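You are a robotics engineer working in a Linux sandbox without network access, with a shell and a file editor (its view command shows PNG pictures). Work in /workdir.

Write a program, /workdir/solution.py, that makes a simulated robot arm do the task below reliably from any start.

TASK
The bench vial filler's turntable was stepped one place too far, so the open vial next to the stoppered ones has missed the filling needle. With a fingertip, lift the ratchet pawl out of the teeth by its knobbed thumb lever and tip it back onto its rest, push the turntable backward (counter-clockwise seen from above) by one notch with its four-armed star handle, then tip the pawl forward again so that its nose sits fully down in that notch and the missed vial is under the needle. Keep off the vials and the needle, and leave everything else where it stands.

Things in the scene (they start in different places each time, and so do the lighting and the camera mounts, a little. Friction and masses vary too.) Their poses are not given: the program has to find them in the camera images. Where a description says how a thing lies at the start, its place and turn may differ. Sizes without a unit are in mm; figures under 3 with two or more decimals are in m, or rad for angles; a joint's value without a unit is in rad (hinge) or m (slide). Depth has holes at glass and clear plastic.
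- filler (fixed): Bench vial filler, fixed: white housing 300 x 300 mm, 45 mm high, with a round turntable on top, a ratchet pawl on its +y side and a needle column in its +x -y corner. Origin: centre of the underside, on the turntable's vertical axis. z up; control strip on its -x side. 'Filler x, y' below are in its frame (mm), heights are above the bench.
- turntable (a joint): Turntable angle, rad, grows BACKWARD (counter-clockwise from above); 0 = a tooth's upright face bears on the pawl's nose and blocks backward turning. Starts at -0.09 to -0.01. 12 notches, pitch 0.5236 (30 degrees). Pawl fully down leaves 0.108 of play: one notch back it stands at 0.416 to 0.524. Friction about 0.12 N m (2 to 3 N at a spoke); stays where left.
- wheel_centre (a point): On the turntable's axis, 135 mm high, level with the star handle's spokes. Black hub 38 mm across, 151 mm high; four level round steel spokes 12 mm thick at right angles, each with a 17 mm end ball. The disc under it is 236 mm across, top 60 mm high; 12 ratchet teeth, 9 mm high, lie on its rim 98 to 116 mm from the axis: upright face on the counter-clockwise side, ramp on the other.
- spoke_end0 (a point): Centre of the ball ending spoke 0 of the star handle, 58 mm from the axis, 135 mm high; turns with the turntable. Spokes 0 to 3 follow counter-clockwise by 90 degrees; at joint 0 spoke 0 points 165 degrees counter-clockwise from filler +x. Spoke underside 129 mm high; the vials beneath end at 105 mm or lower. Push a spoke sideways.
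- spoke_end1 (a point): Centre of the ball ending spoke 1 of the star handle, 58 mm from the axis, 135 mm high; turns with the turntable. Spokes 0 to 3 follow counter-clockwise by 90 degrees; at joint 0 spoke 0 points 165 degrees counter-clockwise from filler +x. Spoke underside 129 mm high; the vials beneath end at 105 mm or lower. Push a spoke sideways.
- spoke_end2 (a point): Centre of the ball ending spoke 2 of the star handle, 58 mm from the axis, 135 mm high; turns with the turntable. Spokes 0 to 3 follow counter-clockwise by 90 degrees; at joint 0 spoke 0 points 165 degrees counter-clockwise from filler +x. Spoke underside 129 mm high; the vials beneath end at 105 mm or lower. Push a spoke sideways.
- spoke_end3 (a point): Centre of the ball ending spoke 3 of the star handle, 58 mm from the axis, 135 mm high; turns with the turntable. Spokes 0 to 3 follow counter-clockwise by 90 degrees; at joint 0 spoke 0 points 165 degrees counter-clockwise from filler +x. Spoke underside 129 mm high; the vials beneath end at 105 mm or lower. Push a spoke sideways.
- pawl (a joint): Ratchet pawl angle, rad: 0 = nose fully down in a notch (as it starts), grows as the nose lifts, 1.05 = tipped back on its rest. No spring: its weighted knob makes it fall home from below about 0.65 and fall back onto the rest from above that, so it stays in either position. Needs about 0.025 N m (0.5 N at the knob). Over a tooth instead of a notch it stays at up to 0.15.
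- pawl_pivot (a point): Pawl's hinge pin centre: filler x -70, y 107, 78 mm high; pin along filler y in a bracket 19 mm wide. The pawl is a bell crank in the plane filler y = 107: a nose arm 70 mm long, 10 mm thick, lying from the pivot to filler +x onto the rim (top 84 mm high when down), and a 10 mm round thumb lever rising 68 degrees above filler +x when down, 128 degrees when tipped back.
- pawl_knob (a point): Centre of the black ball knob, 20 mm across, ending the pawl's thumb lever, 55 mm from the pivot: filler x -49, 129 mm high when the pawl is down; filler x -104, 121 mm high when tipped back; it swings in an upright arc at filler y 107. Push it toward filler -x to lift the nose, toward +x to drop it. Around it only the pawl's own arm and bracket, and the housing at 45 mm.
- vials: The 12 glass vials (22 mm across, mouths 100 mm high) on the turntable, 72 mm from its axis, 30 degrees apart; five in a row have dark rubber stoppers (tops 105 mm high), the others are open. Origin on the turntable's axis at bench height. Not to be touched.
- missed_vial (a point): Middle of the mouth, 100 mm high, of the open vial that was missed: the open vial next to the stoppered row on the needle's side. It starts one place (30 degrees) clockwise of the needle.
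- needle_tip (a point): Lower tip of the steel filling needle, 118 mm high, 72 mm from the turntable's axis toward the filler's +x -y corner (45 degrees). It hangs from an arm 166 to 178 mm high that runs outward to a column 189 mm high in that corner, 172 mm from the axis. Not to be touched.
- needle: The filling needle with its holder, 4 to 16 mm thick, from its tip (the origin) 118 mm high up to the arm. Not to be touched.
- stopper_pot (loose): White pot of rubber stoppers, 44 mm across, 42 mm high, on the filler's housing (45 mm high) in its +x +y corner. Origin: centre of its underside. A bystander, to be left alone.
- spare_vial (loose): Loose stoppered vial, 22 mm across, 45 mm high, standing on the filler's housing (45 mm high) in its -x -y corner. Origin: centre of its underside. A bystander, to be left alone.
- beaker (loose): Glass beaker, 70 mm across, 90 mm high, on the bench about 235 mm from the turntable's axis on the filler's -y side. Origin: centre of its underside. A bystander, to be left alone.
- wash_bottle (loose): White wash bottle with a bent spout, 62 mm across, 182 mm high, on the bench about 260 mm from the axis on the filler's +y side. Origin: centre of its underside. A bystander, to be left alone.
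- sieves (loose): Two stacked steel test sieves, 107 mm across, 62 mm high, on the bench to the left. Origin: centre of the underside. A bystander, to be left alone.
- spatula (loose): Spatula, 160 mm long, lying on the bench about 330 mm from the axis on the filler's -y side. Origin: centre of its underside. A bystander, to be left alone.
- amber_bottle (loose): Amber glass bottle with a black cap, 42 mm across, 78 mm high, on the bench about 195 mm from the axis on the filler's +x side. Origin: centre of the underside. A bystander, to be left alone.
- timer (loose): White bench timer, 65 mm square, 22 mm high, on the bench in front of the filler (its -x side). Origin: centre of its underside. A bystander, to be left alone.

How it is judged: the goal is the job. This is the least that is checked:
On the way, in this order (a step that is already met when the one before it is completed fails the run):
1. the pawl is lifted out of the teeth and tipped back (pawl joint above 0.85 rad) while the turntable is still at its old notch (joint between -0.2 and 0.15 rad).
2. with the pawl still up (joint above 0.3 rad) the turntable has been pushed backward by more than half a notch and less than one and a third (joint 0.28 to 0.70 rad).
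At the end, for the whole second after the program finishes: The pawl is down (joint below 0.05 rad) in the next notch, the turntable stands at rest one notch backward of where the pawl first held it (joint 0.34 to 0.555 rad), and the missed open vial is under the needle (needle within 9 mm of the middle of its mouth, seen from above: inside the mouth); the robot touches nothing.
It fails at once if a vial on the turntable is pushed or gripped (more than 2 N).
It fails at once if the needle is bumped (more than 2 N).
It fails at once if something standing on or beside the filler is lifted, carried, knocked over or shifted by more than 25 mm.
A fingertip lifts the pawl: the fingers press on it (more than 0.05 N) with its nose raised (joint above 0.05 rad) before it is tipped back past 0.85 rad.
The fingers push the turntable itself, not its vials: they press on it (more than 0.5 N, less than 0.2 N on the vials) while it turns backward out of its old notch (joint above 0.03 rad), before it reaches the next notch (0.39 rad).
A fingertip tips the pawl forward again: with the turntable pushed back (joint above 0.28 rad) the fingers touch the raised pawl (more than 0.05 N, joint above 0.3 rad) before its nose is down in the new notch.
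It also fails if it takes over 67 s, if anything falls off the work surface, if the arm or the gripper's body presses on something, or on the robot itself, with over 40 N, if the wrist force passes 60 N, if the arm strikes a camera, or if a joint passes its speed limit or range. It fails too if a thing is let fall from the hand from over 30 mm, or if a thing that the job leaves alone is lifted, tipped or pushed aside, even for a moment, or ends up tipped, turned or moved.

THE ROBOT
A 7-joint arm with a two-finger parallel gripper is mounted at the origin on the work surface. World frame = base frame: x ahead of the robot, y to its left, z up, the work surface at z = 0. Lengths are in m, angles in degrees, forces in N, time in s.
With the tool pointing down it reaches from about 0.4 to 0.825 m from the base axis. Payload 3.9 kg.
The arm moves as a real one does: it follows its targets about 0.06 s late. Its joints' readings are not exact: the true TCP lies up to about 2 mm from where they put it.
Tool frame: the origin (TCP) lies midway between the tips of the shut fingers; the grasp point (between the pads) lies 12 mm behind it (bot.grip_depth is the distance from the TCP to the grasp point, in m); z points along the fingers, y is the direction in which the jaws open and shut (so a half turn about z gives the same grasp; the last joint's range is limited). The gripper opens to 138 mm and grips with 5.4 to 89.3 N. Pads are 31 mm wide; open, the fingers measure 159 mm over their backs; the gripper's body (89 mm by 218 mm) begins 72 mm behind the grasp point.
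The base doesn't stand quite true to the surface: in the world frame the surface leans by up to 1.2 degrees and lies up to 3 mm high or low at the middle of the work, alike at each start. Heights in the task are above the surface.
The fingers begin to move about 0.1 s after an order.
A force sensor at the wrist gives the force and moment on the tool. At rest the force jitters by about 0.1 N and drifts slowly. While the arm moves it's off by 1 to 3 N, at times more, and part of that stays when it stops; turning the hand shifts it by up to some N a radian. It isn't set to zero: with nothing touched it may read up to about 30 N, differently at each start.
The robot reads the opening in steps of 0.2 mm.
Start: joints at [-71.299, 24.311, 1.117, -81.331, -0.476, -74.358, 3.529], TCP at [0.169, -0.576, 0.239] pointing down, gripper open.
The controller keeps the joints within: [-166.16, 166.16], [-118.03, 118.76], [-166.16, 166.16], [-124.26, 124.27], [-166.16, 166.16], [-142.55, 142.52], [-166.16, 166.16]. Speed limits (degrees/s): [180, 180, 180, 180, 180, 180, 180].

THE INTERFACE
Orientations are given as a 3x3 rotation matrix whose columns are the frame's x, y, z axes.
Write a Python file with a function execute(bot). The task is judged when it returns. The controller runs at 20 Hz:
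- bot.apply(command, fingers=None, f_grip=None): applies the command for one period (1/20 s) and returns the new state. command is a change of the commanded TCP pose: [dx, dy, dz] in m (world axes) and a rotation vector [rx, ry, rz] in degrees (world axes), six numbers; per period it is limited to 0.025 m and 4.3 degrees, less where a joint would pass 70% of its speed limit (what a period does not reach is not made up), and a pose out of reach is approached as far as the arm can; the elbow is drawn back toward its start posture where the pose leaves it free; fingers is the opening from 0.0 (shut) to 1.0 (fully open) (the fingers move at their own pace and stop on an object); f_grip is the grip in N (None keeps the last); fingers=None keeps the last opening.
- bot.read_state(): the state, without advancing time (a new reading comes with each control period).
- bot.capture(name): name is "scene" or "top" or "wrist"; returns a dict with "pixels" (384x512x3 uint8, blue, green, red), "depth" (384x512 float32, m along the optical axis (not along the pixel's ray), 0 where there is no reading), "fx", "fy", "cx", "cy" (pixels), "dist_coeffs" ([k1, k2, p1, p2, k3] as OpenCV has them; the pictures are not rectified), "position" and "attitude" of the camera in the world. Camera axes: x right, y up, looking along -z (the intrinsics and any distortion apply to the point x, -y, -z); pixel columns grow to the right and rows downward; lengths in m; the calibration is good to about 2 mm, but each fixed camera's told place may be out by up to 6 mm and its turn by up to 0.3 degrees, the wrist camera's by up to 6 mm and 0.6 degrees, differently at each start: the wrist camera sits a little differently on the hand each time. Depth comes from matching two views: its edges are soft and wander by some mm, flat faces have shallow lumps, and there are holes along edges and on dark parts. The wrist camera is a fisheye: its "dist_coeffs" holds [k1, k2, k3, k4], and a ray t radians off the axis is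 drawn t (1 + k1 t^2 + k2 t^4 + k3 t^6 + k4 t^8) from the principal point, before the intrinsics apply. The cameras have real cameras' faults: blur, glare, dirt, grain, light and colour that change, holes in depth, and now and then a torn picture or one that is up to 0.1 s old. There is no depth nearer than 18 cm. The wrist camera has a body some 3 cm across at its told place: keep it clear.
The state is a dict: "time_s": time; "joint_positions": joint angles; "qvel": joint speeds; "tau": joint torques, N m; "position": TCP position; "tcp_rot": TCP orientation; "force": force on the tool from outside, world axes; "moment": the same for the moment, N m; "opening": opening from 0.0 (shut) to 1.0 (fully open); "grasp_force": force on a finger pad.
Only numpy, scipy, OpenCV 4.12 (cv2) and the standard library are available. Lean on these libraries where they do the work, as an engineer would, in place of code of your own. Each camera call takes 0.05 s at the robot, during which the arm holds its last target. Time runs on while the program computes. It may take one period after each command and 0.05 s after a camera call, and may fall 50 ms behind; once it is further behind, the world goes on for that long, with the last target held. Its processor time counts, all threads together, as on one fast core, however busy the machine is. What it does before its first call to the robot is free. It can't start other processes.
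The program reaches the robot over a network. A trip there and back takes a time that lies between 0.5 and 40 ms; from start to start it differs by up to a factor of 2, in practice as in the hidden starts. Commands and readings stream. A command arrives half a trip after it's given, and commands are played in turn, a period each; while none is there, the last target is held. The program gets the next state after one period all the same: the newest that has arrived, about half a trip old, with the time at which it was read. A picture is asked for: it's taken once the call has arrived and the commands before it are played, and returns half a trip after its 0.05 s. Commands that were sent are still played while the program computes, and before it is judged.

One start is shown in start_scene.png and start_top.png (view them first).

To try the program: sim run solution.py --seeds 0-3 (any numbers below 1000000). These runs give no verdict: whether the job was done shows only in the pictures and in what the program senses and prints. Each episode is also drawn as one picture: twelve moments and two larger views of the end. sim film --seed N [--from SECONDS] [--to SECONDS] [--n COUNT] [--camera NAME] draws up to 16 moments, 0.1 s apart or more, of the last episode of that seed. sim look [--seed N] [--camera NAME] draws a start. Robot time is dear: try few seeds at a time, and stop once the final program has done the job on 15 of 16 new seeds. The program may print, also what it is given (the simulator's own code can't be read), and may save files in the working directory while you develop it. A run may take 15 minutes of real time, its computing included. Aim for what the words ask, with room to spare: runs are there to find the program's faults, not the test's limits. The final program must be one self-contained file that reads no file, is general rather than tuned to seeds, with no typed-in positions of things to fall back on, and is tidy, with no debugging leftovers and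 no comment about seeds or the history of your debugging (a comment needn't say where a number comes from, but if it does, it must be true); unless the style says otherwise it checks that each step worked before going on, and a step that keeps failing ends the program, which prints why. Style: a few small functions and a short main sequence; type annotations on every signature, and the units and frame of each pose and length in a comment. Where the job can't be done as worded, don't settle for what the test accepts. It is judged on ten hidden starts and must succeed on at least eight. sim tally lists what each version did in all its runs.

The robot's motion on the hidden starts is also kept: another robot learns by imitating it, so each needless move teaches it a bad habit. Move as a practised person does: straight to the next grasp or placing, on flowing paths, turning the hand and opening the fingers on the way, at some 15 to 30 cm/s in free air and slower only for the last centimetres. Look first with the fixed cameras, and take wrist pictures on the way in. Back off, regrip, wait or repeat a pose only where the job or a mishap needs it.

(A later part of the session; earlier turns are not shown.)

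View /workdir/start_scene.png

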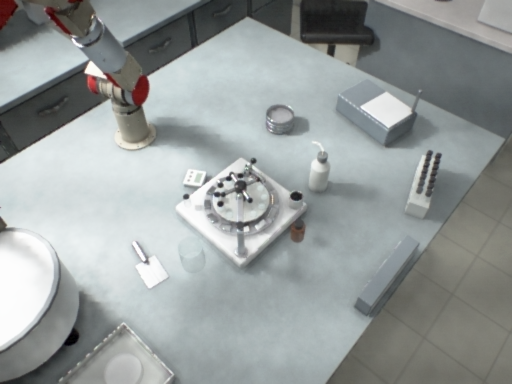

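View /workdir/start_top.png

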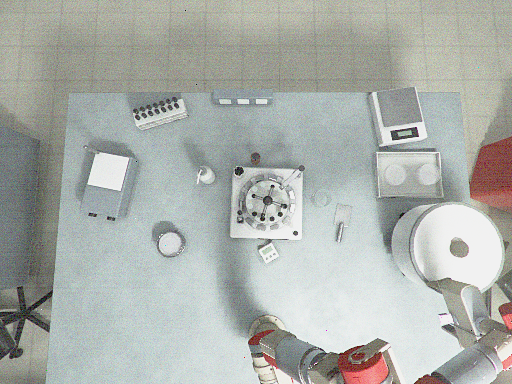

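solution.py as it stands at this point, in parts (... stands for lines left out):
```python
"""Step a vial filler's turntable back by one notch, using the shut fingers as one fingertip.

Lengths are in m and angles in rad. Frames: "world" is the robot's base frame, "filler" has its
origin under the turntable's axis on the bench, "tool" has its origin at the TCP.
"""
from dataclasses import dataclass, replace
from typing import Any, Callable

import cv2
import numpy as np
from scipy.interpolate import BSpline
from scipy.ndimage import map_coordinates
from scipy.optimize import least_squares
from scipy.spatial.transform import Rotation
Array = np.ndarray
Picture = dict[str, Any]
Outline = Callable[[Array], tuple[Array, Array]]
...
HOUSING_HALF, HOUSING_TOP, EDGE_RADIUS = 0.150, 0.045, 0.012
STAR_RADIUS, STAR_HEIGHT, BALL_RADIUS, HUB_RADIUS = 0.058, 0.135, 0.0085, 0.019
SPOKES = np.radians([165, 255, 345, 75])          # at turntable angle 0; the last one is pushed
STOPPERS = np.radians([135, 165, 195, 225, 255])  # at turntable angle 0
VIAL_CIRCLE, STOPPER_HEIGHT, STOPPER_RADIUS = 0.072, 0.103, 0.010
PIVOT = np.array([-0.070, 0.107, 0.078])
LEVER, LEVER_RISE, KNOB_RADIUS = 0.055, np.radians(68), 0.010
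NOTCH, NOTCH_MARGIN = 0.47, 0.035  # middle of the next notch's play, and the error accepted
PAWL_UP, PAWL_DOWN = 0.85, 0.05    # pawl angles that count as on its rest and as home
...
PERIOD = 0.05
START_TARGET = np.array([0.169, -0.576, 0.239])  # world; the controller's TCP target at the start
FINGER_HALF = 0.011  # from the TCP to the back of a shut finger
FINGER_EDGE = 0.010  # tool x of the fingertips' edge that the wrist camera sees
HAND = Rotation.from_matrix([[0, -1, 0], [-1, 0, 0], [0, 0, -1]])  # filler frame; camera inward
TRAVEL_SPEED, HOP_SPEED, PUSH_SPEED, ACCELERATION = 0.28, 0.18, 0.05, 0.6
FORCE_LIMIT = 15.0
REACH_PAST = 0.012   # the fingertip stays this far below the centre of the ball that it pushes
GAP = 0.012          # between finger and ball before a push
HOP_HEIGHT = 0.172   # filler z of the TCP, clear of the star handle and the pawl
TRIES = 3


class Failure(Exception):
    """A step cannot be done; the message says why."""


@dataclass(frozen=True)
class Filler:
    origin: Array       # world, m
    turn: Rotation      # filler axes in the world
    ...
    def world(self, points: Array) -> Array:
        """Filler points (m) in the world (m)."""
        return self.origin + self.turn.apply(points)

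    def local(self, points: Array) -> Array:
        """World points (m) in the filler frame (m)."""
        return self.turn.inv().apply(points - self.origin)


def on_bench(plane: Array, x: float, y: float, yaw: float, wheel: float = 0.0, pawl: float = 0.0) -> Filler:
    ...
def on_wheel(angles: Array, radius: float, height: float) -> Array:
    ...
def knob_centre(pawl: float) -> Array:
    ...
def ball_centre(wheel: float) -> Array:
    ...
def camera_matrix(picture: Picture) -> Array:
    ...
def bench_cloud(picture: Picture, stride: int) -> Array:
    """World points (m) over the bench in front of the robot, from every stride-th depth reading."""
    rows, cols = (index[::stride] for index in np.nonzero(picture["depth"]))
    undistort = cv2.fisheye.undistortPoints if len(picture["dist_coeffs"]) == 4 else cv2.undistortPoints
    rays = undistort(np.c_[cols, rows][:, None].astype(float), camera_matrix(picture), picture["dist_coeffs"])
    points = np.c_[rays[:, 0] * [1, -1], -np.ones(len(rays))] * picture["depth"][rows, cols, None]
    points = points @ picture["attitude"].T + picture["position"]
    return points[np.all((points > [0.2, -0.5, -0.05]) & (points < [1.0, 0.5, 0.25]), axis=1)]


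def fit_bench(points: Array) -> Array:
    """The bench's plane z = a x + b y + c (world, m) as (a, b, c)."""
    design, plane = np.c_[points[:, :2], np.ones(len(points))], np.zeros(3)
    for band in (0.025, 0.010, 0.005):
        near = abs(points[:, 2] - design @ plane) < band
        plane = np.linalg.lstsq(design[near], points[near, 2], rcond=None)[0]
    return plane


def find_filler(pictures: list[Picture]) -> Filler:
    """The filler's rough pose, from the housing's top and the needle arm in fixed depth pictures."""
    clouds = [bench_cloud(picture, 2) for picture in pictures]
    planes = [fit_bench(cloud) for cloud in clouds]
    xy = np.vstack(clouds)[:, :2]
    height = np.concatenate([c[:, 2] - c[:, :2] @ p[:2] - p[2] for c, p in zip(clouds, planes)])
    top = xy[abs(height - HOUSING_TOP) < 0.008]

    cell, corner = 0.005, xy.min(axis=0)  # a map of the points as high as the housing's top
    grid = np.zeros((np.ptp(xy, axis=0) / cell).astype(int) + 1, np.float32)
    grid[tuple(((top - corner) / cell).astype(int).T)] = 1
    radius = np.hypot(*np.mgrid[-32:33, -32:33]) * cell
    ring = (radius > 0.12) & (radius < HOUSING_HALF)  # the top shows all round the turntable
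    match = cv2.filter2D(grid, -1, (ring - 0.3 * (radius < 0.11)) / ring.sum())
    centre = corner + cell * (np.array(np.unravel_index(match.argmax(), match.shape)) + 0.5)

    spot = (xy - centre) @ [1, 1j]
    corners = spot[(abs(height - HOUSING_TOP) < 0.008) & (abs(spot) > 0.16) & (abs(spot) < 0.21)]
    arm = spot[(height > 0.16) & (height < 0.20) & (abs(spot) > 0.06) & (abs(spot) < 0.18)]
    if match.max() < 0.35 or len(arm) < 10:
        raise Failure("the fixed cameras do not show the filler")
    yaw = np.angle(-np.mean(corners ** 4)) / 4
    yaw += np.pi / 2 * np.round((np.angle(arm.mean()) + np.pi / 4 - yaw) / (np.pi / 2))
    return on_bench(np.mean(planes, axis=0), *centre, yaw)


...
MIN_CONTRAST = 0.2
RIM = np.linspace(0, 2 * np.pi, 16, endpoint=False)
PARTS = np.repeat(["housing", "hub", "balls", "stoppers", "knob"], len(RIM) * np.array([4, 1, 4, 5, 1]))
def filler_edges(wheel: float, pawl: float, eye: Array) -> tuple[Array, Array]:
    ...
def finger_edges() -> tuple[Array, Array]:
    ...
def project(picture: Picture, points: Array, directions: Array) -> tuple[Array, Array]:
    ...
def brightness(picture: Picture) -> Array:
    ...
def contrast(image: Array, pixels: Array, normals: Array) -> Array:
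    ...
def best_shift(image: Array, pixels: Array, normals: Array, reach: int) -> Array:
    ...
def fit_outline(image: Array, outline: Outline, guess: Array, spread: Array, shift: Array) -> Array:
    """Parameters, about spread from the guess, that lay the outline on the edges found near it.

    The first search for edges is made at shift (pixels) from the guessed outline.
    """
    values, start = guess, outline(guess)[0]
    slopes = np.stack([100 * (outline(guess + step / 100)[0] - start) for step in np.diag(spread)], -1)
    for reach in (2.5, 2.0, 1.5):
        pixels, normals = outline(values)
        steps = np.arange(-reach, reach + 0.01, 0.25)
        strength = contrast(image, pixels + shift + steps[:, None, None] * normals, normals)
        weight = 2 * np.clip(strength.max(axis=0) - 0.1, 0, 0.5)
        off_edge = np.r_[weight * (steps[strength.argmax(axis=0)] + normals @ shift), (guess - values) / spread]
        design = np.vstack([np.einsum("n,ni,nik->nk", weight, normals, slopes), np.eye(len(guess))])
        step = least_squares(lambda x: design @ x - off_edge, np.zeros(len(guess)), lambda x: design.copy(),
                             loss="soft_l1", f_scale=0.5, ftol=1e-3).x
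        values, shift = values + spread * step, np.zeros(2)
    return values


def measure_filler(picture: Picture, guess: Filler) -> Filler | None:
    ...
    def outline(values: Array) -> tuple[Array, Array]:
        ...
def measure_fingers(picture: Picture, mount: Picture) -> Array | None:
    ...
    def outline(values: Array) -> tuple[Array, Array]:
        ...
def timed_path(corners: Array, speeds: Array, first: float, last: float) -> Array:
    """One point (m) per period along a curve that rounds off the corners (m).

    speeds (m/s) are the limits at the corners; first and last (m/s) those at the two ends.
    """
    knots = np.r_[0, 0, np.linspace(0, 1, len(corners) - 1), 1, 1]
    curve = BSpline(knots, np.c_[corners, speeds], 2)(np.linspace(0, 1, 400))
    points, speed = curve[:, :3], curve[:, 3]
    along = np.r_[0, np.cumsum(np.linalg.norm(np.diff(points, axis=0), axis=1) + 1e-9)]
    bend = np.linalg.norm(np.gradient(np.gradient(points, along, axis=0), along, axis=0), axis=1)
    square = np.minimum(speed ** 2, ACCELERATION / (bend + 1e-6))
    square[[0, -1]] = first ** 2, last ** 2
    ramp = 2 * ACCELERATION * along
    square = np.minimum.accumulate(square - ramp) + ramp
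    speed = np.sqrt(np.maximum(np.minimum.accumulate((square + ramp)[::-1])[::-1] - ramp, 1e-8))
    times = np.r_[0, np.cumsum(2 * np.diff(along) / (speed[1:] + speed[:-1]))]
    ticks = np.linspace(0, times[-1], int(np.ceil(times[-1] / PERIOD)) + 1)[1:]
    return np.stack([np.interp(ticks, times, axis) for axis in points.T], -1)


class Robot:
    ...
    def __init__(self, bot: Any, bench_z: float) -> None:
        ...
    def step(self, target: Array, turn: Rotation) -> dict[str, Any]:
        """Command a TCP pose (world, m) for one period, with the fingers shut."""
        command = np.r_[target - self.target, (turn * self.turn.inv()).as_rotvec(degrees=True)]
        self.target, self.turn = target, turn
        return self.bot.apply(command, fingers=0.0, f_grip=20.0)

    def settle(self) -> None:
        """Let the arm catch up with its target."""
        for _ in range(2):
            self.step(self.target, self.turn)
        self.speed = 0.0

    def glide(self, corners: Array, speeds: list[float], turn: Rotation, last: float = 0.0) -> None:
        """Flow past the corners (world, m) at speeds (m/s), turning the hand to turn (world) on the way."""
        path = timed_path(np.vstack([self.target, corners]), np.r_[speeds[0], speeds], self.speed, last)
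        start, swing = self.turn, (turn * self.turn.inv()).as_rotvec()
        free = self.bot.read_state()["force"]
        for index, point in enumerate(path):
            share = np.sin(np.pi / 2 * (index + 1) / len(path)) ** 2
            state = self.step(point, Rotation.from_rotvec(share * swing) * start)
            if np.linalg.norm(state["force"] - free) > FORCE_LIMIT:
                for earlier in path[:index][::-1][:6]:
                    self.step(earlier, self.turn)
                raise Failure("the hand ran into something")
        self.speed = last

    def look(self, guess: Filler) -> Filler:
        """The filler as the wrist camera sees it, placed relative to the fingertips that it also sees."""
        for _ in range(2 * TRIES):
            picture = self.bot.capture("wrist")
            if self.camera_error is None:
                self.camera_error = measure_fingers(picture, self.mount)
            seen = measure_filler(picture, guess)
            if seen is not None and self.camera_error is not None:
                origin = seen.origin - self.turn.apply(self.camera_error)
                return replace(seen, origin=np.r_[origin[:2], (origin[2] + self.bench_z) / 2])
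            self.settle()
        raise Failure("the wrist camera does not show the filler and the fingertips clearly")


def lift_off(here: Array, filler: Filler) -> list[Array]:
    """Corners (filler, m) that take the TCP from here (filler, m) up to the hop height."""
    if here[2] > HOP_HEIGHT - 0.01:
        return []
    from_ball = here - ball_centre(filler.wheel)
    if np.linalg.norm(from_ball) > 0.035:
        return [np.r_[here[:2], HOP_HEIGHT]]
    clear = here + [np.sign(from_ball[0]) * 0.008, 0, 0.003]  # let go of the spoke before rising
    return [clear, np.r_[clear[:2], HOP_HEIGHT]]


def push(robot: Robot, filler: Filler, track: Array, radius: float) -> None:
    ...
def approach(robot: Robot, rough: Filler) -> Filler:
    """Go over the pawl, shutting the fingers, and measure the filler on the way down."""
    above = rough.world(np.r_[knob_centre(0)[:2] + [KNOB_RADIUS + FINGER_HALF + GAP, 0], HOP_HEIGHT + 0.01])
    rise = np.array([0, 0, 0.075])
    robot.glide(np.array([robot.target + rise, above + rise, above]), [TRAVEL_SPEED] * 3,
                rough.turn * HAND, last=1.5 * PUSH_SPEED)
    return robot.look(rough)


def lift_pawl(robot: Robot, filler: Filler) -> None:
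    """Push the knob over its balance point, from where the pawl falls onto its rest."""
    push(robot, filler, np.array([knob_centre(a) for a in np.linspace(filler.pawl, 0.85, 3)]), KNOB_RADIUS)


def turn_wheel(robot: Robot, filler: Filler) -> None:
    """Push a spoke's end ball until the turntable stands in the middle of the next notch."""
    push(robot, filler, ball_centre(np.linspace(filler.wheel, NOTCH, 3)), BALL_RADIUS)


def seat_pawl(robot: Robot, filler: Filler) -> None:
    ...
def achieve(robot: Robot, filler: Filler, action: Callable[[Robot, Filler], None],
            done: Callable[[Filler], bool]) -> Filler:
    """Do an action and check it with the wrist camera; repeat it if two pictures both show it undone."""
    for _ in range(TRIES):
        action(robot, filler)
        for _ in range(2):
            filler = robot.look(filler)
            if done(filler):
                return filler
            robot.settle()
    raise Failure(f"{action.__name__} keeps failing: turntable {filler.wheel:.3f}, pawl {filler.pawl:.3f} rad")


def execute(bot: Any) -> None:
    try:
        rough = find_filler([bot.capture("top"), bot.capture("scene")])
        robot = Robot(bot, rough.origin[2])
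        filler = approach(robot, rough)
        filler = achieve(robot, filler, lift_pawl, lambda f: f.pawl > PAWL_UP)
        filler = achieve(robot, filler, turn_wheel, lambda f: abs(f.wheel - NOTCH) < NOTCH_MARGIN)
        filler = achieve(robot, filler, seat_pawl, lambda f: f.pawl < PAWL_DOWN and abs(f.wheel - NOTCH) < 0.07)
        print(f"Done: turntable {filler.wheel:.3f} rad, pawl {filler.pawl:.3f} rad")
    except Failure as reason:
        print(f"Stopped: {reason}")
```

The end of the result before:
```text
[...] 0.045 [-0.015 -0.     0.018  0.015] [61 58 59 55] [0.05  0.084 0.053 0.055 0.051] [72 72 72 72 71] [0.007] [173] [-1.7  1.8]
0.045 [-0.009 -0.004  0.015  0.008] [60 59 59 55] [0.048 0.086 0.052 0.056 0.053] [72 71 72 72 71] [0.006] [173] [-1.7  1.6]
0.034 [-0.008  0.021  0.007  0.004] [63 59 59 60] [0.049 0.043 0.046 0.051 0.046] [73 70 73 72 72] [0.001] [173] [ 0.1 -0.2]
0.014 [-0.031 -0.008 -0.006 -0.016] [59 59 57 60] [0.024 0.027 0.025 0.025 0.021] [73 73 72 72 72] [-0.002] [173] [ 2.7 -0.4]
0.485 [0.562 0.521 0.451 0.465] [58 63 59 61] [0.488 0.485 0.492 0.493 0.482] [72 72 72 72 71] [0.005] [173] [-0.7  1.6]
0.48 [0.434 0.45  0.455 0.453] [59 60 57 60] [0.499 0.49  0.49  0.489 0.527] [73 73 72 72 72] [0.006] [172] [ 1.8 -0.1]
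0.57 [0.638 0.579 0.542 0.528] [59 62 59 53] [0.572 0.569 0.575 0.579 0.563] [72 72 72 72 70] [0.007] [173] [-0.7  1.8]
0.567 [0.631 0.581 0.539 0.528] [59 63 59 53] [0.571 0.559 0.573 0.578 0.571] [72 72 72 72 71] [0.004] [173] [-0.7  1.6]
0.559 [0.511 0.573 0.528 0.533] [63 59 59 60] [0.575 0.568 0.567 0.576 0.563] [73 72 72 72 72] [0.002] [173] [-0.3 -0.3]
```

```bash
cd /workdir; cat > solution.py <<'E'
"""Step a vial filler's turntable back by one notch, using the shut fingers as one fingertip.

Lengths are in m and angles in rad. Frames: "world" is the robot's base frame, "filler" has its
origin on the bench under the turntable's axis, and "tool" has its origin at the TCP.
"""
from dataclasses import dataclass, replace
from typing import Any, Callable

import cv2
import numpy as np
from scipy.interpolate import BSpline
from scipy.ndimage import map_coordinates
from scipy.optimize import least_squares
from scipy.spatial.transform import Rotation

Array = np.ndarray
Picture = dict[str, Any]
Edges = tuple[Array, Array]  # points on an outline, and its dark-to-light direction at each

# The filler's shape (filler frame; m, rad).
HOUSING_HALF, HOUSING_TOP, HOUSING_ROUNDING = 0.150, 0.045, 0.012
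STAR_RADIUS, STAR_HEIGHT, BALL_RADIUS = 0.058, 0.135, 0.0085
HUB, HUB_RADIUS = np.array([0, 0, 0.141]), 0.019
CAP, CAP_RADIUS = np.array([0.1216, -0.1216, 0.187]), 0.013  # the dark top of the needle's column
VIAL_CIRCLE, STOPPER_HEIGHT, STOPPER_RADIUS = 0.072, 0.103, 0.010
SPOKES = np.radians([165, 255, 345, 75])  # at turntable angle 0; the last one is pushed
STOPPERS = np.radians([135, 165, 195, 225, 255]) + 0.054  # at turntable angle 0
PIVOT, LEVER, LEVER_RISE, KNOB_RADIUS = np.array([-0.070, 0.107, 0.078]), 0.055, np.radians(68), 0.010

# The filler's joints (rad).
NOTCH, NOTCH_PLAY = 0.47, 0.054  # the middle of the next notch, and its play to either side
PAWL_REST, PAWL_BALANCE, PAWL_OVERTRAVEL = 1.05, 0.65, 0.21

# The robot.
PERIOD = 0.05  # s
START_TARGET = np.array([0.169, -0.576, 0.239])  # world, m; the controller's first TCP target
FINGER_HALF = 0.011  # m, along tool y from the TCP to the back of a shut finger
FINGER_EDGE = 0.009  # m, along tool x from the TCP to the fingertips' edge that the wrist camera sees
HAND = Rotation.from_matrix([[0, -1, 0], [-1, 0, 0], [0, 0, -1]])  # filler frame; camera over the star

# The moves.
TRAVEL_SPEED, HOP_SPEED, PUSH_SPEED = 0.27, 0.17, 0.045  # m/s
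ACCELERATION = 0.45  # m/s^2
HOP_HEIGHT = 0.172   # m, filler z at which the TCP clears the star handle and the raised pawl
GAP = 0.014          # m, between finger and ball before a push
REACH_PAST = 0.012   # m, from the centre of the ball that is pushed down to the fingertip
FORCE_LIMIT = 18.0   # N
TRIES = 3

# The outlines that are looked for in wrist pictures.
RIM = np.linspace(0, 2 * np.pi, 16, endpoint=False)
PARTS = np.repeat(["housing", "hub", "star", "cap"], len(RIM) * np.array([4, 1, 9, 1]))
MIN_CONTRAST = 0.3


class Failure(Exception):
    """A step cannot be done; the message says why."""


@dataclass(frozen=True)
class Filler:
    origin: Array       # world, m
    turn: Rotation      # the filler's axes in the world
    wheel: float = 0.0  # turntable angle, rad
    pawl: float = 0.0   # pawl angle, rad

    def world(self, points: Array) -> Array:
        """Filler points (m) in the world (m)."""
        return self.origin + self.turn.apply(points)

    def local(self, points: Array) -> Array:
        """World points (m) in the filler frame (m)."""
        return self.turn.inv().apply(points - self.origin)


def on_bench(plane: Array, x: float, y: float, yaw: float, wheel: float = 0.0) -> Filler:
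    """A filler that stands on the bench's plane at world x, y (m), turned by yaw (rad)."""
    lean = Rotation.from_rotvec([plane[1], -plane[0], 0])
    return Filler(np.array([x, y, plane @ [x, y, 1]]), lean * Rotation.from_rotvec([0, 0, yaw]), wheel)


def on_circle(angles: Array, radius: float, height: float) -> Array:
    """Filler points (m) at angles (rad) on a level circle (m) round the turntable's axis."""
    return np.stack([radius * np.cos(angles), radius * np.sin(angles), np.full_like(angles, height)], -1)


def ball_centre(wheel: float | Array) -> Array:
    """Filler position (m) of the pushed spoke's end ball at turntable angles (rad)."""
    return on_circle(SPOKES[-1] + wheel, STAR_RADIUS, STAR_HEIGHT)


def knob_centre(pawl: float | Array) -> Array:
    """Filler position (m) of the knob at pawl angles (rad)."""
    return PIVOT + on_circle(LEVER_RISE + pawl, LEVER, 0)[..., [0, 2, 1]]


# ---------------------------------------------------------------- depth pictures

def camera_matrix(picture: Picture) -> Array:
    return np.array([[picture["fx"], 0, picture["cx"]], [0, picture["fy"], picture["cy"]], [0, 0, 1]])


def bench_cloud(picture: Picture, stride: int) -> Array:
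    """World points (m) over the bench in front of the robot, from every stride-th depth reading."""
    rows, cols = (index[::stride] for index in np.nonzero(picture["depth"]))
    undistort = cv2.fisheye.undistortPoints if len(picture["dist_coeffs"]) == 4 else cv2.undistortPoints
    rays = undistort(np.c_[cols, rows][:, None].astype(float), camera_matrix(picture), picture["dist_coeffs"])
    points = np.c_[rays[:, 0] * [1, -1], -np.ones(len(rays))] * picture["depth"][rows, cols, None]
    points = points @ picture["attitude"].T + picture["position"]
    return points[np.all((points > [0.2, -0.5, -0.05]) & (points < [1.0, 0.5, 0.25]), axis=1)]


def fit_bench(points: Array) -> Array:
    """The bench's plane z = a x + b y + c (world, m) as (a, b, c)."""
    design, plane = np.c_[points[:, :2], np.ones(len(points))], np.zeros(3)
    for band in (0.025, 0.010, 0.005):
        near = abs(points[:, 2] - design @ plane) < band
        plane = np.linalg.lstsq(design[near], points[near, 2], rcond=None)[0]
    return plane


def housing_centre(top: Array) -> Array | None:
    """World x, y (m) of the turntable's axis, from those (m) of the points as high as the housing."""
    cell, reach = 0.005, 32
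    grid, xs, ys = np.histogram2d(*top.T, bins=[np.arange(0.2, 1.0, cell), np.arange(-0.5, 0.5, cell)])
    radius = cell * np.hypot(*np.mgrid[-reach:reach + 1, -reach:reach + 1])
    ring = (radius > 0.12) & (radius < HOUSING_HALF)  # the housing shows all round the turntable
    match = cv2.filter2D((grid > 0).astype(np.float32), -1, (ring - 0.3 * (radius < 0.11)) / ring.sum())
    row, col = np.unravel_index(match.argmax(), match.shape)
    return np.array([xs[row], ys[col]]) + cell / 2 if match.max() > 0.3 else None


def find_filler(bot: Any) -> Filler:
    """The filler's rough pose, from its housing and its needle arm as the fixed cameras see them."""
    for _ in range(TRIES):
        clouds = [bench_cloud(bot.capture(name), 2) for name in ("top", "scene")]
        planes = [fit_bench(cloud) for cloud in clouds]
        xy = np.vstack(clouds)[:, :2]
        height = np.concatenate([c[:, 2] - c[:, :2] @ p[:2] - p[2] for c, p in zip(clouds, planes)])
        top = abs(height - HOUSING_TOP) < 0.008
        if (centre := housing_centre(xy[top])) is None:
            continue
        spot = (xy - centre) @ [1, 1j]
        corners = spot[top & (abs(spot) > 0.16) & (abs(spot) < 0.21)]
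        arm = spot[(height > 0.16) & (height < 0.20) & (abs(spot) > 0.06) & (abs(spot) < 0.18)]
        if min(len(corners), len(arm)) > 10:
            yaw = np.angle(-np.mean(corners ** 4)) / 4  # up to quarter turns, which the arm settles
            yaw += np.pi / 2 * np.round((np.angle(arm.mean()) + np.pi / 4 - yaw) / (np.pi / 2))
            return on_bench(np.mean(planes, axis=0), *centre, yaw)
    raise Failure("the fixed cameras do not show the filler")


# ---------------------------------------------------------------- outlines in wrist pictures

def rim_edges(centres: Array, radius: float, eye: Array | None = None) -> Edges:
    """The outlines (m) of dark balls as seen from eye (m) or, with no eye, of dark level discs."""
    centres, level = np.atleast_2d(centres), on_circle(RIM, 1, 0)
    facing = np.zeros_like(centres) if eye is None else eye - centres
    facing /= np.linalg.norm(facing, axis=1, keepdims=True) + 1e-9
    outward = level - (facing @ level.T)[..., None] * facing[:, None]
    outward /= np.linalg.norm(outward, axis=2, keepdims=True)
    return (centres[:, None] + radius * outward).reshape(-1, 3), outward.reshape(-1, 3)


def housing_edges(eye: Array) -> Edges:
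    """The outline (filler, m) of the white housing's rounded upper edges as seen from eye (filler, m)."""
    inward = on_circle(np.repeat(np.arange(4) * np.pi / 2, len(RIM)), 1, 0)
    along = np.cross(inward, [0, 0, 1])
    axis = (along * np.tile(np.linspace(-0.11, 0.11, len(RIM)), 4)[:, None]
            - (HOUSING_HALF - HOUSING_ROUNDING) * inward + [0, 0, HOUSING_TOP - HOUSING_ROUNDING])
    across = np.cross(eye - axis, along)
    return axis - HOUSING_ROUNDING * across / np.linalg.norm(across, axis=1, keepdims=True), inward


def star_edges(wheel: float, eye: Array) -> Edges:
    """The outlines (filler, m) of the end balls and the stoppers at a turntable angle (rad)."""
    return tuple(np.concatenate([
        rim_edges(on_circle(SPOKES + wheel, STAR_RADIUS, STAR_HEIGHT), BALL_RADIUS, eye),
        rim_edges(on_circle(STOPPERS + wheel, VIAL_CIRCLE, STOPPER_HEIGHT), STOPPER_RADIUS)], axis=1))


def finger_edges() -> Edges:
    """The outline (tool, m) of the shut fingertips: their backs, their dark pads and their end."""
    sides = [([FINGER_EDGE + 0.15 * up, side * y, -up], [0, side, 0])
             for side in (-1, 1) for y in (0.0025, FINGER_HALF) for up in np.linspace(0.004, 0.03, 10)]
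    end = [([FINGER_EDGE, y, 0], [0, 0, 1]) for y in np.linspace(-0.008, 0.008, 10)]
    return tuple(np.array(sides + end).swapaxes(0, 1))


def project(picture: Picture, frame: Filler, points: Array, directions: Array) -> Edges:
    """An outline (m, in the given frame) as pixels and unit directions in a wrist picture."""
    seen = (frame.world(np.vstack([points, points + 0.001 * directions])) - picture["position"]) @ picture["attitude"]
    rays = seen[:, :2] / seen[:, 2:] * [-1, 1]
    pixels = cv2.fisheye.distortPoints(rays[:, None], camera_matrix(picture), picture["dist_coeffs"])
    here, beyond = pixels.reshape(2, -1, 2)
    return here, (beyond - here) / np.linalg.norm(beyond - here, axis=1, keepdims=True)


def brightness(picture: Picture) -> Array:
    """Smoothed log brightness, in which an edge is about as strong in any light."""
    grey = cv2.cvtColor(picture["pixels"], cv2.COLOR_BGR2GRAY).astype(np.float32)
    return np.log(cv2.GaussianBlur(grey, (0, 0), 0.8) + 0.5 * np.median(grey[::8, ::8]) + 5)


def contrast(image: Array, pixels: Array, normals: Array, span: float = 1.0) -> Array:
    """How much lighter (-1 to 1) the image gets across the pixels, from span (pixels) before to after."""
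    light, dark = (map_coordinates(image, np.moveaxis(pixels + side * normals, -1, 0)[::-1], order=1, mode="nearest")
                   for side in (span, -span))
    return np.tanh(3 * (light - dark))


def best_shift(image: Array, pixels: Array, normals: Array, reach: int) -> Array:
    """The shift (pixels), up to reach, that lays an outline best on the image's edges."""
    shifts = np.mgrid[-reach:reach + 1, -reach:reach + 1].reshape(2, -1).T
    return shifts[contrast(image, pixels + shifts[:, None], normals, 2).mean(axis=1).argmax()]


def fit_outline(image: Array, outline: Callable[[Array], Edges], guess: Array, spread: Array,
                shift: Array) -> tuple[Array, Array]:
    """The values, some spread from the guess, that lay outline(values) on the image's edges.

    Edges are first sought at shift (pixels) from the guess. Also returns each point's contrast.
    """
    values, (pixels, normals) = guess, outline(guess)
    slopes = np.stack([100 * (outline(guess + step / 100)[0] - pixels) for step in np.diag(spread)], -1)
    for reach in (2.5, 2.0, 1.5):
        steps = np.arange(-reach, reach + 0.01, 0.25)
        strength = contrast(image, pixels + shift + steps[:, None, None] * normals, normals)
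        weight = 2 * np.clip(strength.max(axis=0) - 0.1, 0, 0.5)
        wanted = np.r_[weight * (steps[strength.argmax(axis=0)] + normals @ shift), (guess - values) / spread, 0]
        design = np.c_[np.einsum("ni,nik->nk", normals, slopes), np.ones(len(pixels))]  # last: glare's bleed
        design = np.vstack([weight[:, None] * design, np.eye(len(guess) + 1)])
        change = least_squares(lambda x: design @ x - wanted, np.zeros(len(guess) + 1), lambda x: design.copy(),
                               loss="soft_l1", f_scale=0.5, ftol=1e-3).x
        values, shift = values + spread * change[:-1], np.zeros(2)
        pixels, normals = outline(values)
    return values, contrast(image, pixels, normals, 2)


def measure_filler(picture: Picture, guess: Filler) -> Filler | None:
    """The filler's pose and its turntable's angle in a wrist picture; None if they are not clear."""
    image, eye = brightness(picture), guess.local(picture["position"])
    plane = fit_bench(bench_cloud(picture, 17))
    housing, hub, cap = housing_edges(eye), rim_edges(HUB, HUB_RADIUS, eye), rim_edges(CAP, CAP_RADIUS)

    def outline(values: Array) -> Edges:  # world x, y (m), yaw and turntable angle (rad)
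        edges = np.concatenate([housing, hub, star_edges(values[3], eye), cap], axis=1)
        return project(picture, on_bench(plane, *values), *edges)

    place = np.r_[guess.origin[:2], guess.turn.as_rotvec()[2]]
    frame, wheels = on_bench(plane, *place), np.linspace(-0.2, 0.8, 26)
    shift = best_shift(image, *project(picture, frame, *hub), 12)
    pixels, normals = project(picture, frame, *np.concatenate([star_edges(a, eye) for a in wheels], axis=1))
    wheel = wheels[contrast(image, pixels + shift, normals, 2).reshape(len(wheels), -1).mean(axis=1).argmax()]
    values, scores = fit_outline(image, outline, np.r_[place, wheel], np.array([0.02, 0.02, 0.03, 0.2]), shift)
    hub_seen, star_seen, *yaw_seen = (scores[PARTS == part].mean() for part in ("hub", "star", "housing", "cap"))
    return on_bench(plane, *values) if min(hub_seen, star_seen, max(yaw_seen)) > MIN_CONTRAST else None


def measure_pawl(picture: Picture, filler: Filler) -> float | None:
    """The pawl's angle (rad), if a wrist picture shows its knob in a place where it can stay."""
    image, eye = brightness(picture), filler.local(picture["position"])

    def outline(values: Array) -> Edges:  # pawl angles (rad), then the knob's shift along filler y (m)
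        return project(picture, filler, *rim_edges(knob_centre(values[:-1]) + [0, values[-1], 0], KNOB_RADIUS, eye))

    pawls = np.r_[np.linspace(-0.02, 0.2, 10), np.linspace(0.9, 1.1, 10)]
    pawl = pawls[contrast(image, *outline(np.r_[pawls, 0]), 2).reshape(len(pawls), -1).mean(axis=1).argmax()]
    values, scores = fit_outline(image, outline, np.r_[pawl, 0], np.array([0.2, 0.003]), np.zeros(2))
    return values[0] if scores.mean() > 1.5 * MIN_CONTRAST else None


def measure_fingers(picture: Picture) -> Array | None:
    """How far (tool, m) the shut fingertips seem displaced in a wrist picture posed in the tool frame."""
    image, edges = brightness(picture), finger_edges()

    def outline(values: Array) -> Edges:  # tool x, y (m)
        return project(picture, Filler(np.r_[values, 0], Rotation.identity()), *edges)

    shift = best_shift(image, *outline(np.zeros(2)), 6)
    values, scores = fit_outline(image, outline, np.zeros(2), np.full(2, 0.02), shift)
    return np.r_[values, 0] if scores.mean() > MIN_CONTRAST else None


# ---------------------------------------------------------------- motion

def timed_path(corners: Array, speeds: Array, first: float, last: float) -> Array:
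    """One point (m) per period along a curve that rounds off the corners (m).

    speeds (m/s) are the limits at the corners; first and last (m/s) are those at the two ends.
    """
    knots = np.r_[0, 0, np.linspace(0, 1, len(corners) - 1), 1, 1]
    curve = BSpline(knots, np.c_[corners, speeds], 2)(np.linspace(0, 1, 400))
    points, limit = curve[:, :3], curve[:, 3]
    along = np.r_[0, np.cumsum(np.linalg.norm(np.diff(points, axis=0), axis=1) + 1e-9)]
    bend = np.linalg.norm(np.gradient(np.gradient(points, along, axis=0), along, axis=0), axis=1)
    square = np.minimum(limit ** 2, ACCELERATION / (bend + 1e-6))
    square[[0, -1]] = first ** 2, last ** 2
    ramp = 2 * ACCELERATION * along
    square = np.minimum.accumulate(square - ramp) + ramp                # speeding up
    square = np.minimum.accumulate((square + ramp)[::-1])[::-1] - ramp  # slowing down
    speed = np.sqrt(np.maximum(square, 1e-8))
    times = np.r_[0, np.cumsum(2 * np.diff(along) / (speed[1:] + speed[:-1]))]
    ticks = np.linspace(0, times[-1], int(np.ceil(times[-1] / PERIOD)) + 1)[1:]
    return np.stack([np.interp(ticks, times, axis) for axis in points.T], -1)


class Robot:
    """The arm with its commanded TCP pose, and the wrist camera."""

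    def __init__(self, bot: Any, bench_z: float) -> None:
        picture, state = bot.capture("wrist"), bot.read_state()
        self.bot = bot
        self.bench_z = bench_z  # world, m; under the filler, as the fixed cameras see it
        self.target, self.turn = START_TARGET, Rotation.from_matrix(state["tcp_rot"])  # world, m
        self.speed = 0.0  # m/s, at the end of the last move
        self.mount = {"position": (picture["position"] - state["position"]) @ state["tcp_rot"],
                      "attitude": state["tcp_rot"].T @ picture["attitude"]}  # the camera; tool, m
        self.camera_error: Array | None = None  # tool, m

    def step(self, target: Array, turn: Rotation) -> dict[str, Any]:
        """Command a TCP pose (world, m) for one period, with the fingers shut."""
        command = np.r_[target - self.target, (turn * self.turn.inv()).as_rotvec(degrees=True)]
        self.target, self.turn = target, turn
        return self.bot.apply(command, fingers=0.0, f_grip=20.0)

    def settle(self) -> None:
        """Let the arm catch up with its target."""
        for _ in range(2):
            self.step(self.target, self.turn)
        self.speed = 0.0

    def glide(self, corners: Array, speeds: list[float], turn: Rotation, last: float = 0.0) -> None:
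        """Flow past the corners (world, m) at speeds (m/s), turning the hand to turn (world) on the way."""
        path = timed_path(np.vstack([self.target, corners]), np.r_[speeds[0], speeds], self.speed, last)
        start, swing = self.turn, (turn * self.turn.inv()).as_rotvec()
        free = self.bot.read_state()["force"]
        for index, point in enumerate(path):
            share = np.sin(np.pi / 2 * (index + 1) / len(path)) ** 2
            state = self.step(point, Rotation.from_rotvec(share * swing) * start)
            if np.linalg.norm(state["force"] - free) > FORCE_LIMIT:
                for earlier in path[:index][::-1][:8]:
                    self.step(earlier, self.turn)
                raise Failure("the hand ran into something")
        self.speed = last

    def look(self, guess: Filler) -> Filler:
        """The filler as the wrist camera sees it, placed relative to the fingertips that it also sees."""
        for _ in range(2 * TRIES):
            picture = self.bot.capture("wrist")
            if self.camera_error is None:
                self.camera_error = measure_fingers(picture | self.mount)
            seen = measure_filler(picture, guess)
            if seen is not None and self.camera_error is not None:
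                x, y, z = seen.origin - self.turn.apply(self.camera_error)
                pawl = measure_pawl(picture, seen)
                return replace(seen, origin=np.array([x, y, (z + self.bench_z) / 2]),
                               pawl=guess.pawl if pawl is None else pawl)
            self.settle()
        raise Failure("the wrist camera does not show the filler and the fingertips clearly")


def lift_off(here: Array, filler: Filler) -> list[Array]:
    """Corners (filler, m) that take the TCP from here (filler, m) up to the hop height."""
    from_ball = here - ball_centre(filler.wheel)
    if here[2] > HOP_HEIGHT:
        return []
    if np.linalg.norm(from_ball) > 0.035:
        return [np.r_[here[:2], HOP_HEIGHT]]
    clear = here + [np.sign(from_ball[0]) * 0.012, 0, 0]  # let go of the spoke before rising
    return [clear, np.r_[clear[:2], HOP_HEIGHT]]


def push(robot: Robot, filler: Filler, track: Array, radius: float) -> None:
    """Push a ball of a radius (m) through three places of its centre (filler, m) with a finger's back."""
    side = np.sign(track[0, 0] - track[-1, 0])
    tips = track + [side * (radius + FINGER_HALF), 0, -REACH_PAST]
    tips[:, 2] = np.maximum.accumulate(tips[:, 2])  # not down again, where the pawl's nose arm comes up
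    here, speeds = filler.local(robot.target), [PUSH_SPEED, PUSH_SPEED, 0.6 * PUSH_SPEED]
    if np.linalg.norm(here - tips[0]) < GAP / 2:  # still touching it: go on from here
        robot.glide(filler.world(tips[1:] + here - tips[0]), speeds[1:], robot.turn)
    else:
        behind = tips[0] + [side * GAP, 0, 0]
        hop = [*lift_off(here, filler), np.r_[behind[:2], HOP_HEIGHT]]
        robot.glide(filler.world(np.vstack([*hop, behind, tips])),
                    [HOP_SPEED] * len(hop) + [PUSH_SPEED] + speeds, filler.turn * HAND)
    robot.settle()


# ---------------------------------------------------------------- the job

def approach(robot: Robot, rough: Filler) -> Filler:
    """Go over the pawl, shutting the fingers, and measure the filler on the way down."""
    above = rough.world(np.r_[knob_centre(0.0)[:2] + [KNOB_RADIUS + FINGER_HALF + GAP, 0], HOP_HEIGHT + 0.015])
    rise = np.array([0, 0, 0.075])  # world, m
    robot.glide(np.array([robot.target + rise, above + rise, above]), [TRAVEL_SPEED] * 3,
                rough.turn * HAND, last=1.5 * PUSH_SPEED)
    return robot.look(rough)


def lift_pawl(robot: Robot, filler: Filler) -> None:
    """Push the knob over its balance point, from where the pawl falls onto its rest."""
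    push(robot, filler, knob_centre(np.linspace(0, PAWL_BALANCE + PAWL_OVERTRAVEL, 3)), KNOB_RADIUS)


def turn_wheel(robot: Robot, filler: Filler) -> None:
    """Push a spoke's end ball until the turntable stands in the middle of the next notch."""
    push(robot, filler, ball_centre(np.linspace(filler.wheel, NOTCH, 3)), BALL_RADIUS)


def seat_pawl(robot: Robot, filler: Filler) -> None:
    """Tip the pawl forward or, if its nose lies on a tooth, bring the notch under it; then let go."""
    if filler.pawl > PAWL_BALANCE:
        push(robot, filler, knob_centre(np.linspace(PAWL_REST, PAWL_BALANCE - PAWL_OVERTRAVEL, 3)), KNOB_RADIUS)
    else:
        turn_wheel(robot, filler)
    corners = lift_off(filler.local(robot.target), filler)
    corners.append(corners[-1] + [0, 0, 0.015])
    robot.glide(filler.world(np.array(corners)), [HOP_SPEED] * len(corners), robot.turn)


def achieve(robot: Robot, filler: Filler, action: Callable[[Robot, Filler], None],
            done: Callable[[Filler], bool]) -> Filler:
    """Do an action and check it with the wrist camera; repeat it if two pictures both show it undone."""
    for _ in range(TRIES):
        action(robot, filler)
        for _ in range(2):
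            filler = robot.look(filler)
            if done(filler):
                return filler
            robot.settle()
    raise Failure(f"{action.__name__} keeps failing: turntable {filler.wheel:.3f} rad, pawl {filler.pawl:.3f} rad")


def execute(bot: Any) -> None:
    try:
        filler = find_filler(bot)
        robot = Robot(bot, filler.origin[2])
        filler = approach(robot, filler)
        filler = achieve(robot, filler, lift_pawl, lambda f: f.pawl > 0.9)
        filler = achieve(robot, filler, turn_wheel, lambda f: abs(f.wheel - NOTCH) < 0.6 * NOTCH_PLAY)
        filler = achieve(robot, filler, seat_pawl, lambda f: f.pawl < 0.05 and abs(f.wheel - NOTCH) < NOTCH_PLAY)
        print(f"Done: turntable {filler.wheel:.3f} rad, pawl {filler.pawl:.3f} rad")
    except Failure as reason:
        print(f"Stopped: {reason}")
E
cat > v11.py <<'E'
import solution as S
from solution import *
import pickle,sys,time
np.set_printoptions(precision=2,suppress=True,linewidth=190)
fo=S.fit_outline; last=[]
def f2(*a): r=fo(*a); last.append(r); return r
S.fit_outline=f2
class B:
    def __init__(s,d): s.d=d
    def capture(s,n): return [p for m,p,_ in s.d['pics'] if m==n][0]
for n in sys.argv[1:]:
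    d=pickle.load(open(n,'rb')); G=find_filler(B(d)); _,w,s=d['pics'][2]; print(n,G.origin*1e3,np.degrees(G.turn.as_rotvec()[2]))
    mount={"position": (w["position"] - s["position"]) @ s["tcp_rot"],"attitude": s["tcp_rot"].T @ w["attitude"]}
    for i,(_,w,s) in enumerate(d['pics'][3:]):
        last.clear(); t=time.process_time(); F=measure_filler(w,G)
        if F is None: print('none',[last[0][1][PARTS==p].mean().round(2) for p in ('housing','hub','star','cap')]); continue
        q=measure_pawl(w,F); t=time.process_time()-t; e=measure_fingers(w|mount)
        print(i+3,F.local(w['position']).round(2)*100,F.origin*1e3,'yaw %.2f w %.3f q %.3f'%(np.degrees(F.turn.as_rotvec()[2]),F.wheel,np.nan if q is None else q),np.array([last[0][1][PARTS==p].mean() for p in ('housing','hub','star','cap')]+[l[1].mean() for l in last[1:]]),last[2][0]*1e3,round(t,3))
E
OMP_NUM_THREADS=1 python3 v11.py data/r_*.pkl data/old/r_452942.pkl
```

```text
data/r_435530.pkl [642.5   92.5   -1.85] 21.095084015898436
3 [-0.  4. 37.] [648.62  88.29  -1.25] yaw 21.16 w -0.061 q 0.007 [0.84 0.98 0.85 0.76 0.95 0.77] [ 0.66 -4.35] 0.051
4 [-1.  3. 36.] [648.4   88.52  -1.15] yaw 21.25 w -0.065 q 0.005 [0.84 0.97 0.86 0.74 0.95 0.79] [ 0.93 -4.33] 0.044
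5 [ 5. -2. 30.] [647.97  87.44  -1.12] yaw 21.18 w 0.004 q -0.010 [0.81 0.92 0.72 0.7  0.53 0.73] [ 0.68 -4.35] 0.039
6 [ 5. -2. 30.] [647.97  87.52  -1.08] yaw 21.12 w 0.006 q -0.008 [0.81 0.92 0.72 0.7  0.54 0.75] [ 0.63 -4.33] 0.034
7 [-1.  3. 36.] [648.61  87.99  -1.17] yaw 21.18 w 0.001 q 0.009 [0.85 0.96 0.86 0.75 0.94 0.72] [ 1.66 -4.73] 0.034
8 [-6.  3. 30.] [648.44  87.8   -0.63] yaw 21.30 w -0.019 q 1.046 [0.72 0.88 0.79 0.9  0.92 0.49] [-17.96  -1.76] 0.032
9 [ 2. -2. 30.] [648.2   87.31  -0.95] yaw 21.26 w 0.439 q 1.054 [0.8  0.92 0.74 0.72 0.73 0.71] [ 0.21 -3.86] 0.038
10 [-8.  3. 36.] [648.82  88.19  -0.64] yaw 21.15 w 0.440 q 0.002 [0.82 0.9  0.84 0.88 0.93 0.74] [ 1.31 -4.43] 0.034
11 [ 2. -2. 30.] [648.13  87.49  -0.83] yaw 21.16 w 0.527 q nan [0.83 0.96 0.72 0.72 0.4  0.74] [-0.11 -3.67] 0.033
12 [ 2. -2. 30.] [648.15  87.46  -0.88] yaw 21.20 w 0.525 q nan [0.83 0.95 0.73 0.71 0.39 0.71] [-0.18 -3.64] 0.036
13 [-0.  3. 36.] [648.48  88.02  -1.16] yaw 21.18 w 0.524 q 0.008 [0.83 0.95 0.87 0.74 0.95 0.72] [ 2.09 -4.62] 0.033
data/r_446983.pkl [597.5  12.5   2.8] -18.154259134281848
3 [-0.  3. 37.] [596.72  14.32  -0.37] yaw -17.53 w -0.035 q 0.007 [0.77 0.93 0.87 0.82 0.92 0.8 ] [-0.62  0.76] 0.041
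4 [-6.  2. 30.] [596.12  13.56  -0.93] yaw -17.73 w -0.037 q 1.057 [0.7  0.87 0.77 0.68 0.97 0.67] [-2.57  1.21] 0.037
5 [ 2. -3. 30.] [596.79  13.51  -0.63] yaw -17.58 w 0.495 q 1.026 [0.71 0.89 0.74 0.83 0.83 0.86] [-2.32  1.47] 0.038
6 [ 2. -3. 30.] [596.78  13.48  -0.55] yaw -17.56 w 0.494 q 1.021 [0.7  0.88 0.73 0.83 0.83 0.84] [-1.92  1.71] 0.032
7 [-2. -3. 30.] [596.45  13.28  -0.67] yaw -17.41 w 0.488 q nan [0.69 0.89 0.79 0.79 0.4  0.78] [-0.55  0.38] 0.034
8 [-2. -3. 30.] [596.4   13.1   -0.63] yaw -17.44 w 0.488 q nan [0.68 0.87 0.79 0.79 0.41 0.72] [-0.44  0.4 ] 0.037
9 [-1. -3. 30.] [596.6   13.25  -0.68] yaw -17.43 w 0.428 q 1.019 [0.68 0.86 0.8  0.78 0.45 0.71] [-0.22  0.38] 0.035
10 [-8.  2. 36.] [596.08  13.74  -0.7 ] yaw -17.55 w 0.427 q 0.008 [0.77 0.84 0.85 0.81 0.94 0.75] [0.6  0.54] 0.035
data/r_452942.pkl [587.5  -22.5    0.14] -27.611372868526015
3 [-0.  3. 38.] [591.99 -21.64   0.42] yaw -25.99 w -0.023 q 0.006 [0.36 0.81 0.77 0.83 0.83 0.63] [-0.5   1.37] 0.04
4 [ 0.  3. 36.] [591.66 -21.85   0.34] yaw -26.01 w -0.020 q 0.005 [0.36 0.8  0.77 0.87 0.81 0.61] [-0.39  1.51] 0.032
5 [ 5. -2. 30.] [591.19 -22.24   0.1 ] yaw -26.17 w 0.007 q 0.003 [0.36 0.76 0.62 0.82 0.57 0.51] [-0.93  1.52] 0.035
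6 [ 5. -2. 30.] [591.17 -22.3   -0.07] yaw -26.10 w 0.005 q 0.002 [0.37 0.76 0.62 0.83 0.57 0.52] [-1.03  1.57] 0.047
7 [ 0.  2. 36.] [591.68 -22.11   0.31] yaw -25.96 w 0.003 q 0.004 [0.36 0.8  0.78 0.87 0.84 0.6 ] [-0.23  1.61] 0.043
8 [-6.  2. 30.] [590.84 -21.82   0.84] yaw -26.08 w -0.011 q 1.051 [0.33 0.89 0.73 0.92 0.82 0.41] [-2.93  2.54] 0.041
9 [ 3. -3. 30.] [590.9  -22.38   0.22] yaw -26.08 w 0.444 q 1.053 [0.35 0.77 0.67 0.82 0.83 0.56] [-2.09  2.56] 0.041
10 [-8.  2. 36.] [591.61 -21.8    1.16] yaw -25.95 w 0.438 q 0.005 [0.31 0.88 0.81 0.89 0.88 0.63] [-0.38  1.51] 0.035
11 [ 2. -2. 30.] [590.95 -22.24   0.33] yaw -26.00 w 0.527 q nan [0.41 0.84 0.69 0.85 0.33 0.57] [-1.74  2.47] 0.036
12 [ 2. -2. 30.] [590.97 -22.34   0.26] yaw -26.06 w 0.527 q nan [0.41 0.84 0.68 0.84 0.33 0.56] [-2.    2.64] 0.034
13 [ 0.  3. 36.] [591.65 -22.07   0.27] yaw -26.05 w 0.530 q 0.000 [0.33 0.81 0.78 0.86 0.85 0.64] [-0.5   1.43] 0.03
data/old/r_452942.pkl [587.5  -22.5    0.14] -27.611372868526015
3 [-0.  3. 37.] [592.07 -21.95   0.35] yaw -25.87 w -0.022 q 0.003 [0.34 0.8  0.76 0.85 0.81 0.57] [-0.18  1.27] 0.034
4 [-6.  2. 30.] [590.77 -21.86   0.91] yaw -26.05 w -0.024 q 1.026 [0.34 0.9  0.75 0.91 0.76 0.45] [-2.39  2.32] 0.037
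5 [ 2. -3. 30.] [590.99 -22.35   0.27] yaw -26.00 w 0.472 q 1.053 [0.39 0.81 0.67 0.85 0.81 0.62] [-1.91  2.66] 0.04
6 [ 2. -3. 30.] [590.91 -22.36   0.23] yaw -26.02 w 0.473 q 1.046 [0.36 0.79 0.66 0.84 0.81 0.61] [-1.85  2.64] 0.037
7 [ 2. -3. 30.] [590.96 -22.27   0.42] yaw -25.98 w 0.472 q 1.037 [0.39 0.81 0.67 0.85 0.81 0.61] [-1.87  2.74] 0.039
8 [ 2. -3. 30.] [590.93 -22.28   0.43] yaw -26.01 w 0.473 q 1.041 [0.39 0.8  0.67 0.84 0.81 0.61] [-1.86  2.69] 0.04
9 [ 2. -3. 30.] [590.9  -22.3    0.32] yaw -26.01 w 0.473 q 1.041 [0.39 0.8  0.67 0.84 0.82 0.61] [-1.87  2.74] 0.04
10 [ 2. -3. 30.] [590.9  -22.31   0.2 ] yaw -26.00 w 0.472 q 1.046 [0.39 0.8  0.67 0.84 0.82 0.63] [-1.8   2.65] 0.037
11 [ 2. -3. 30.] [590.98 -22.32   0.28] yaw -26.04 w 0.473 q 1.054 [0.39 0.8  0.67 0.84 0.82 0.62] [-1.8   2.67] 0.036
```

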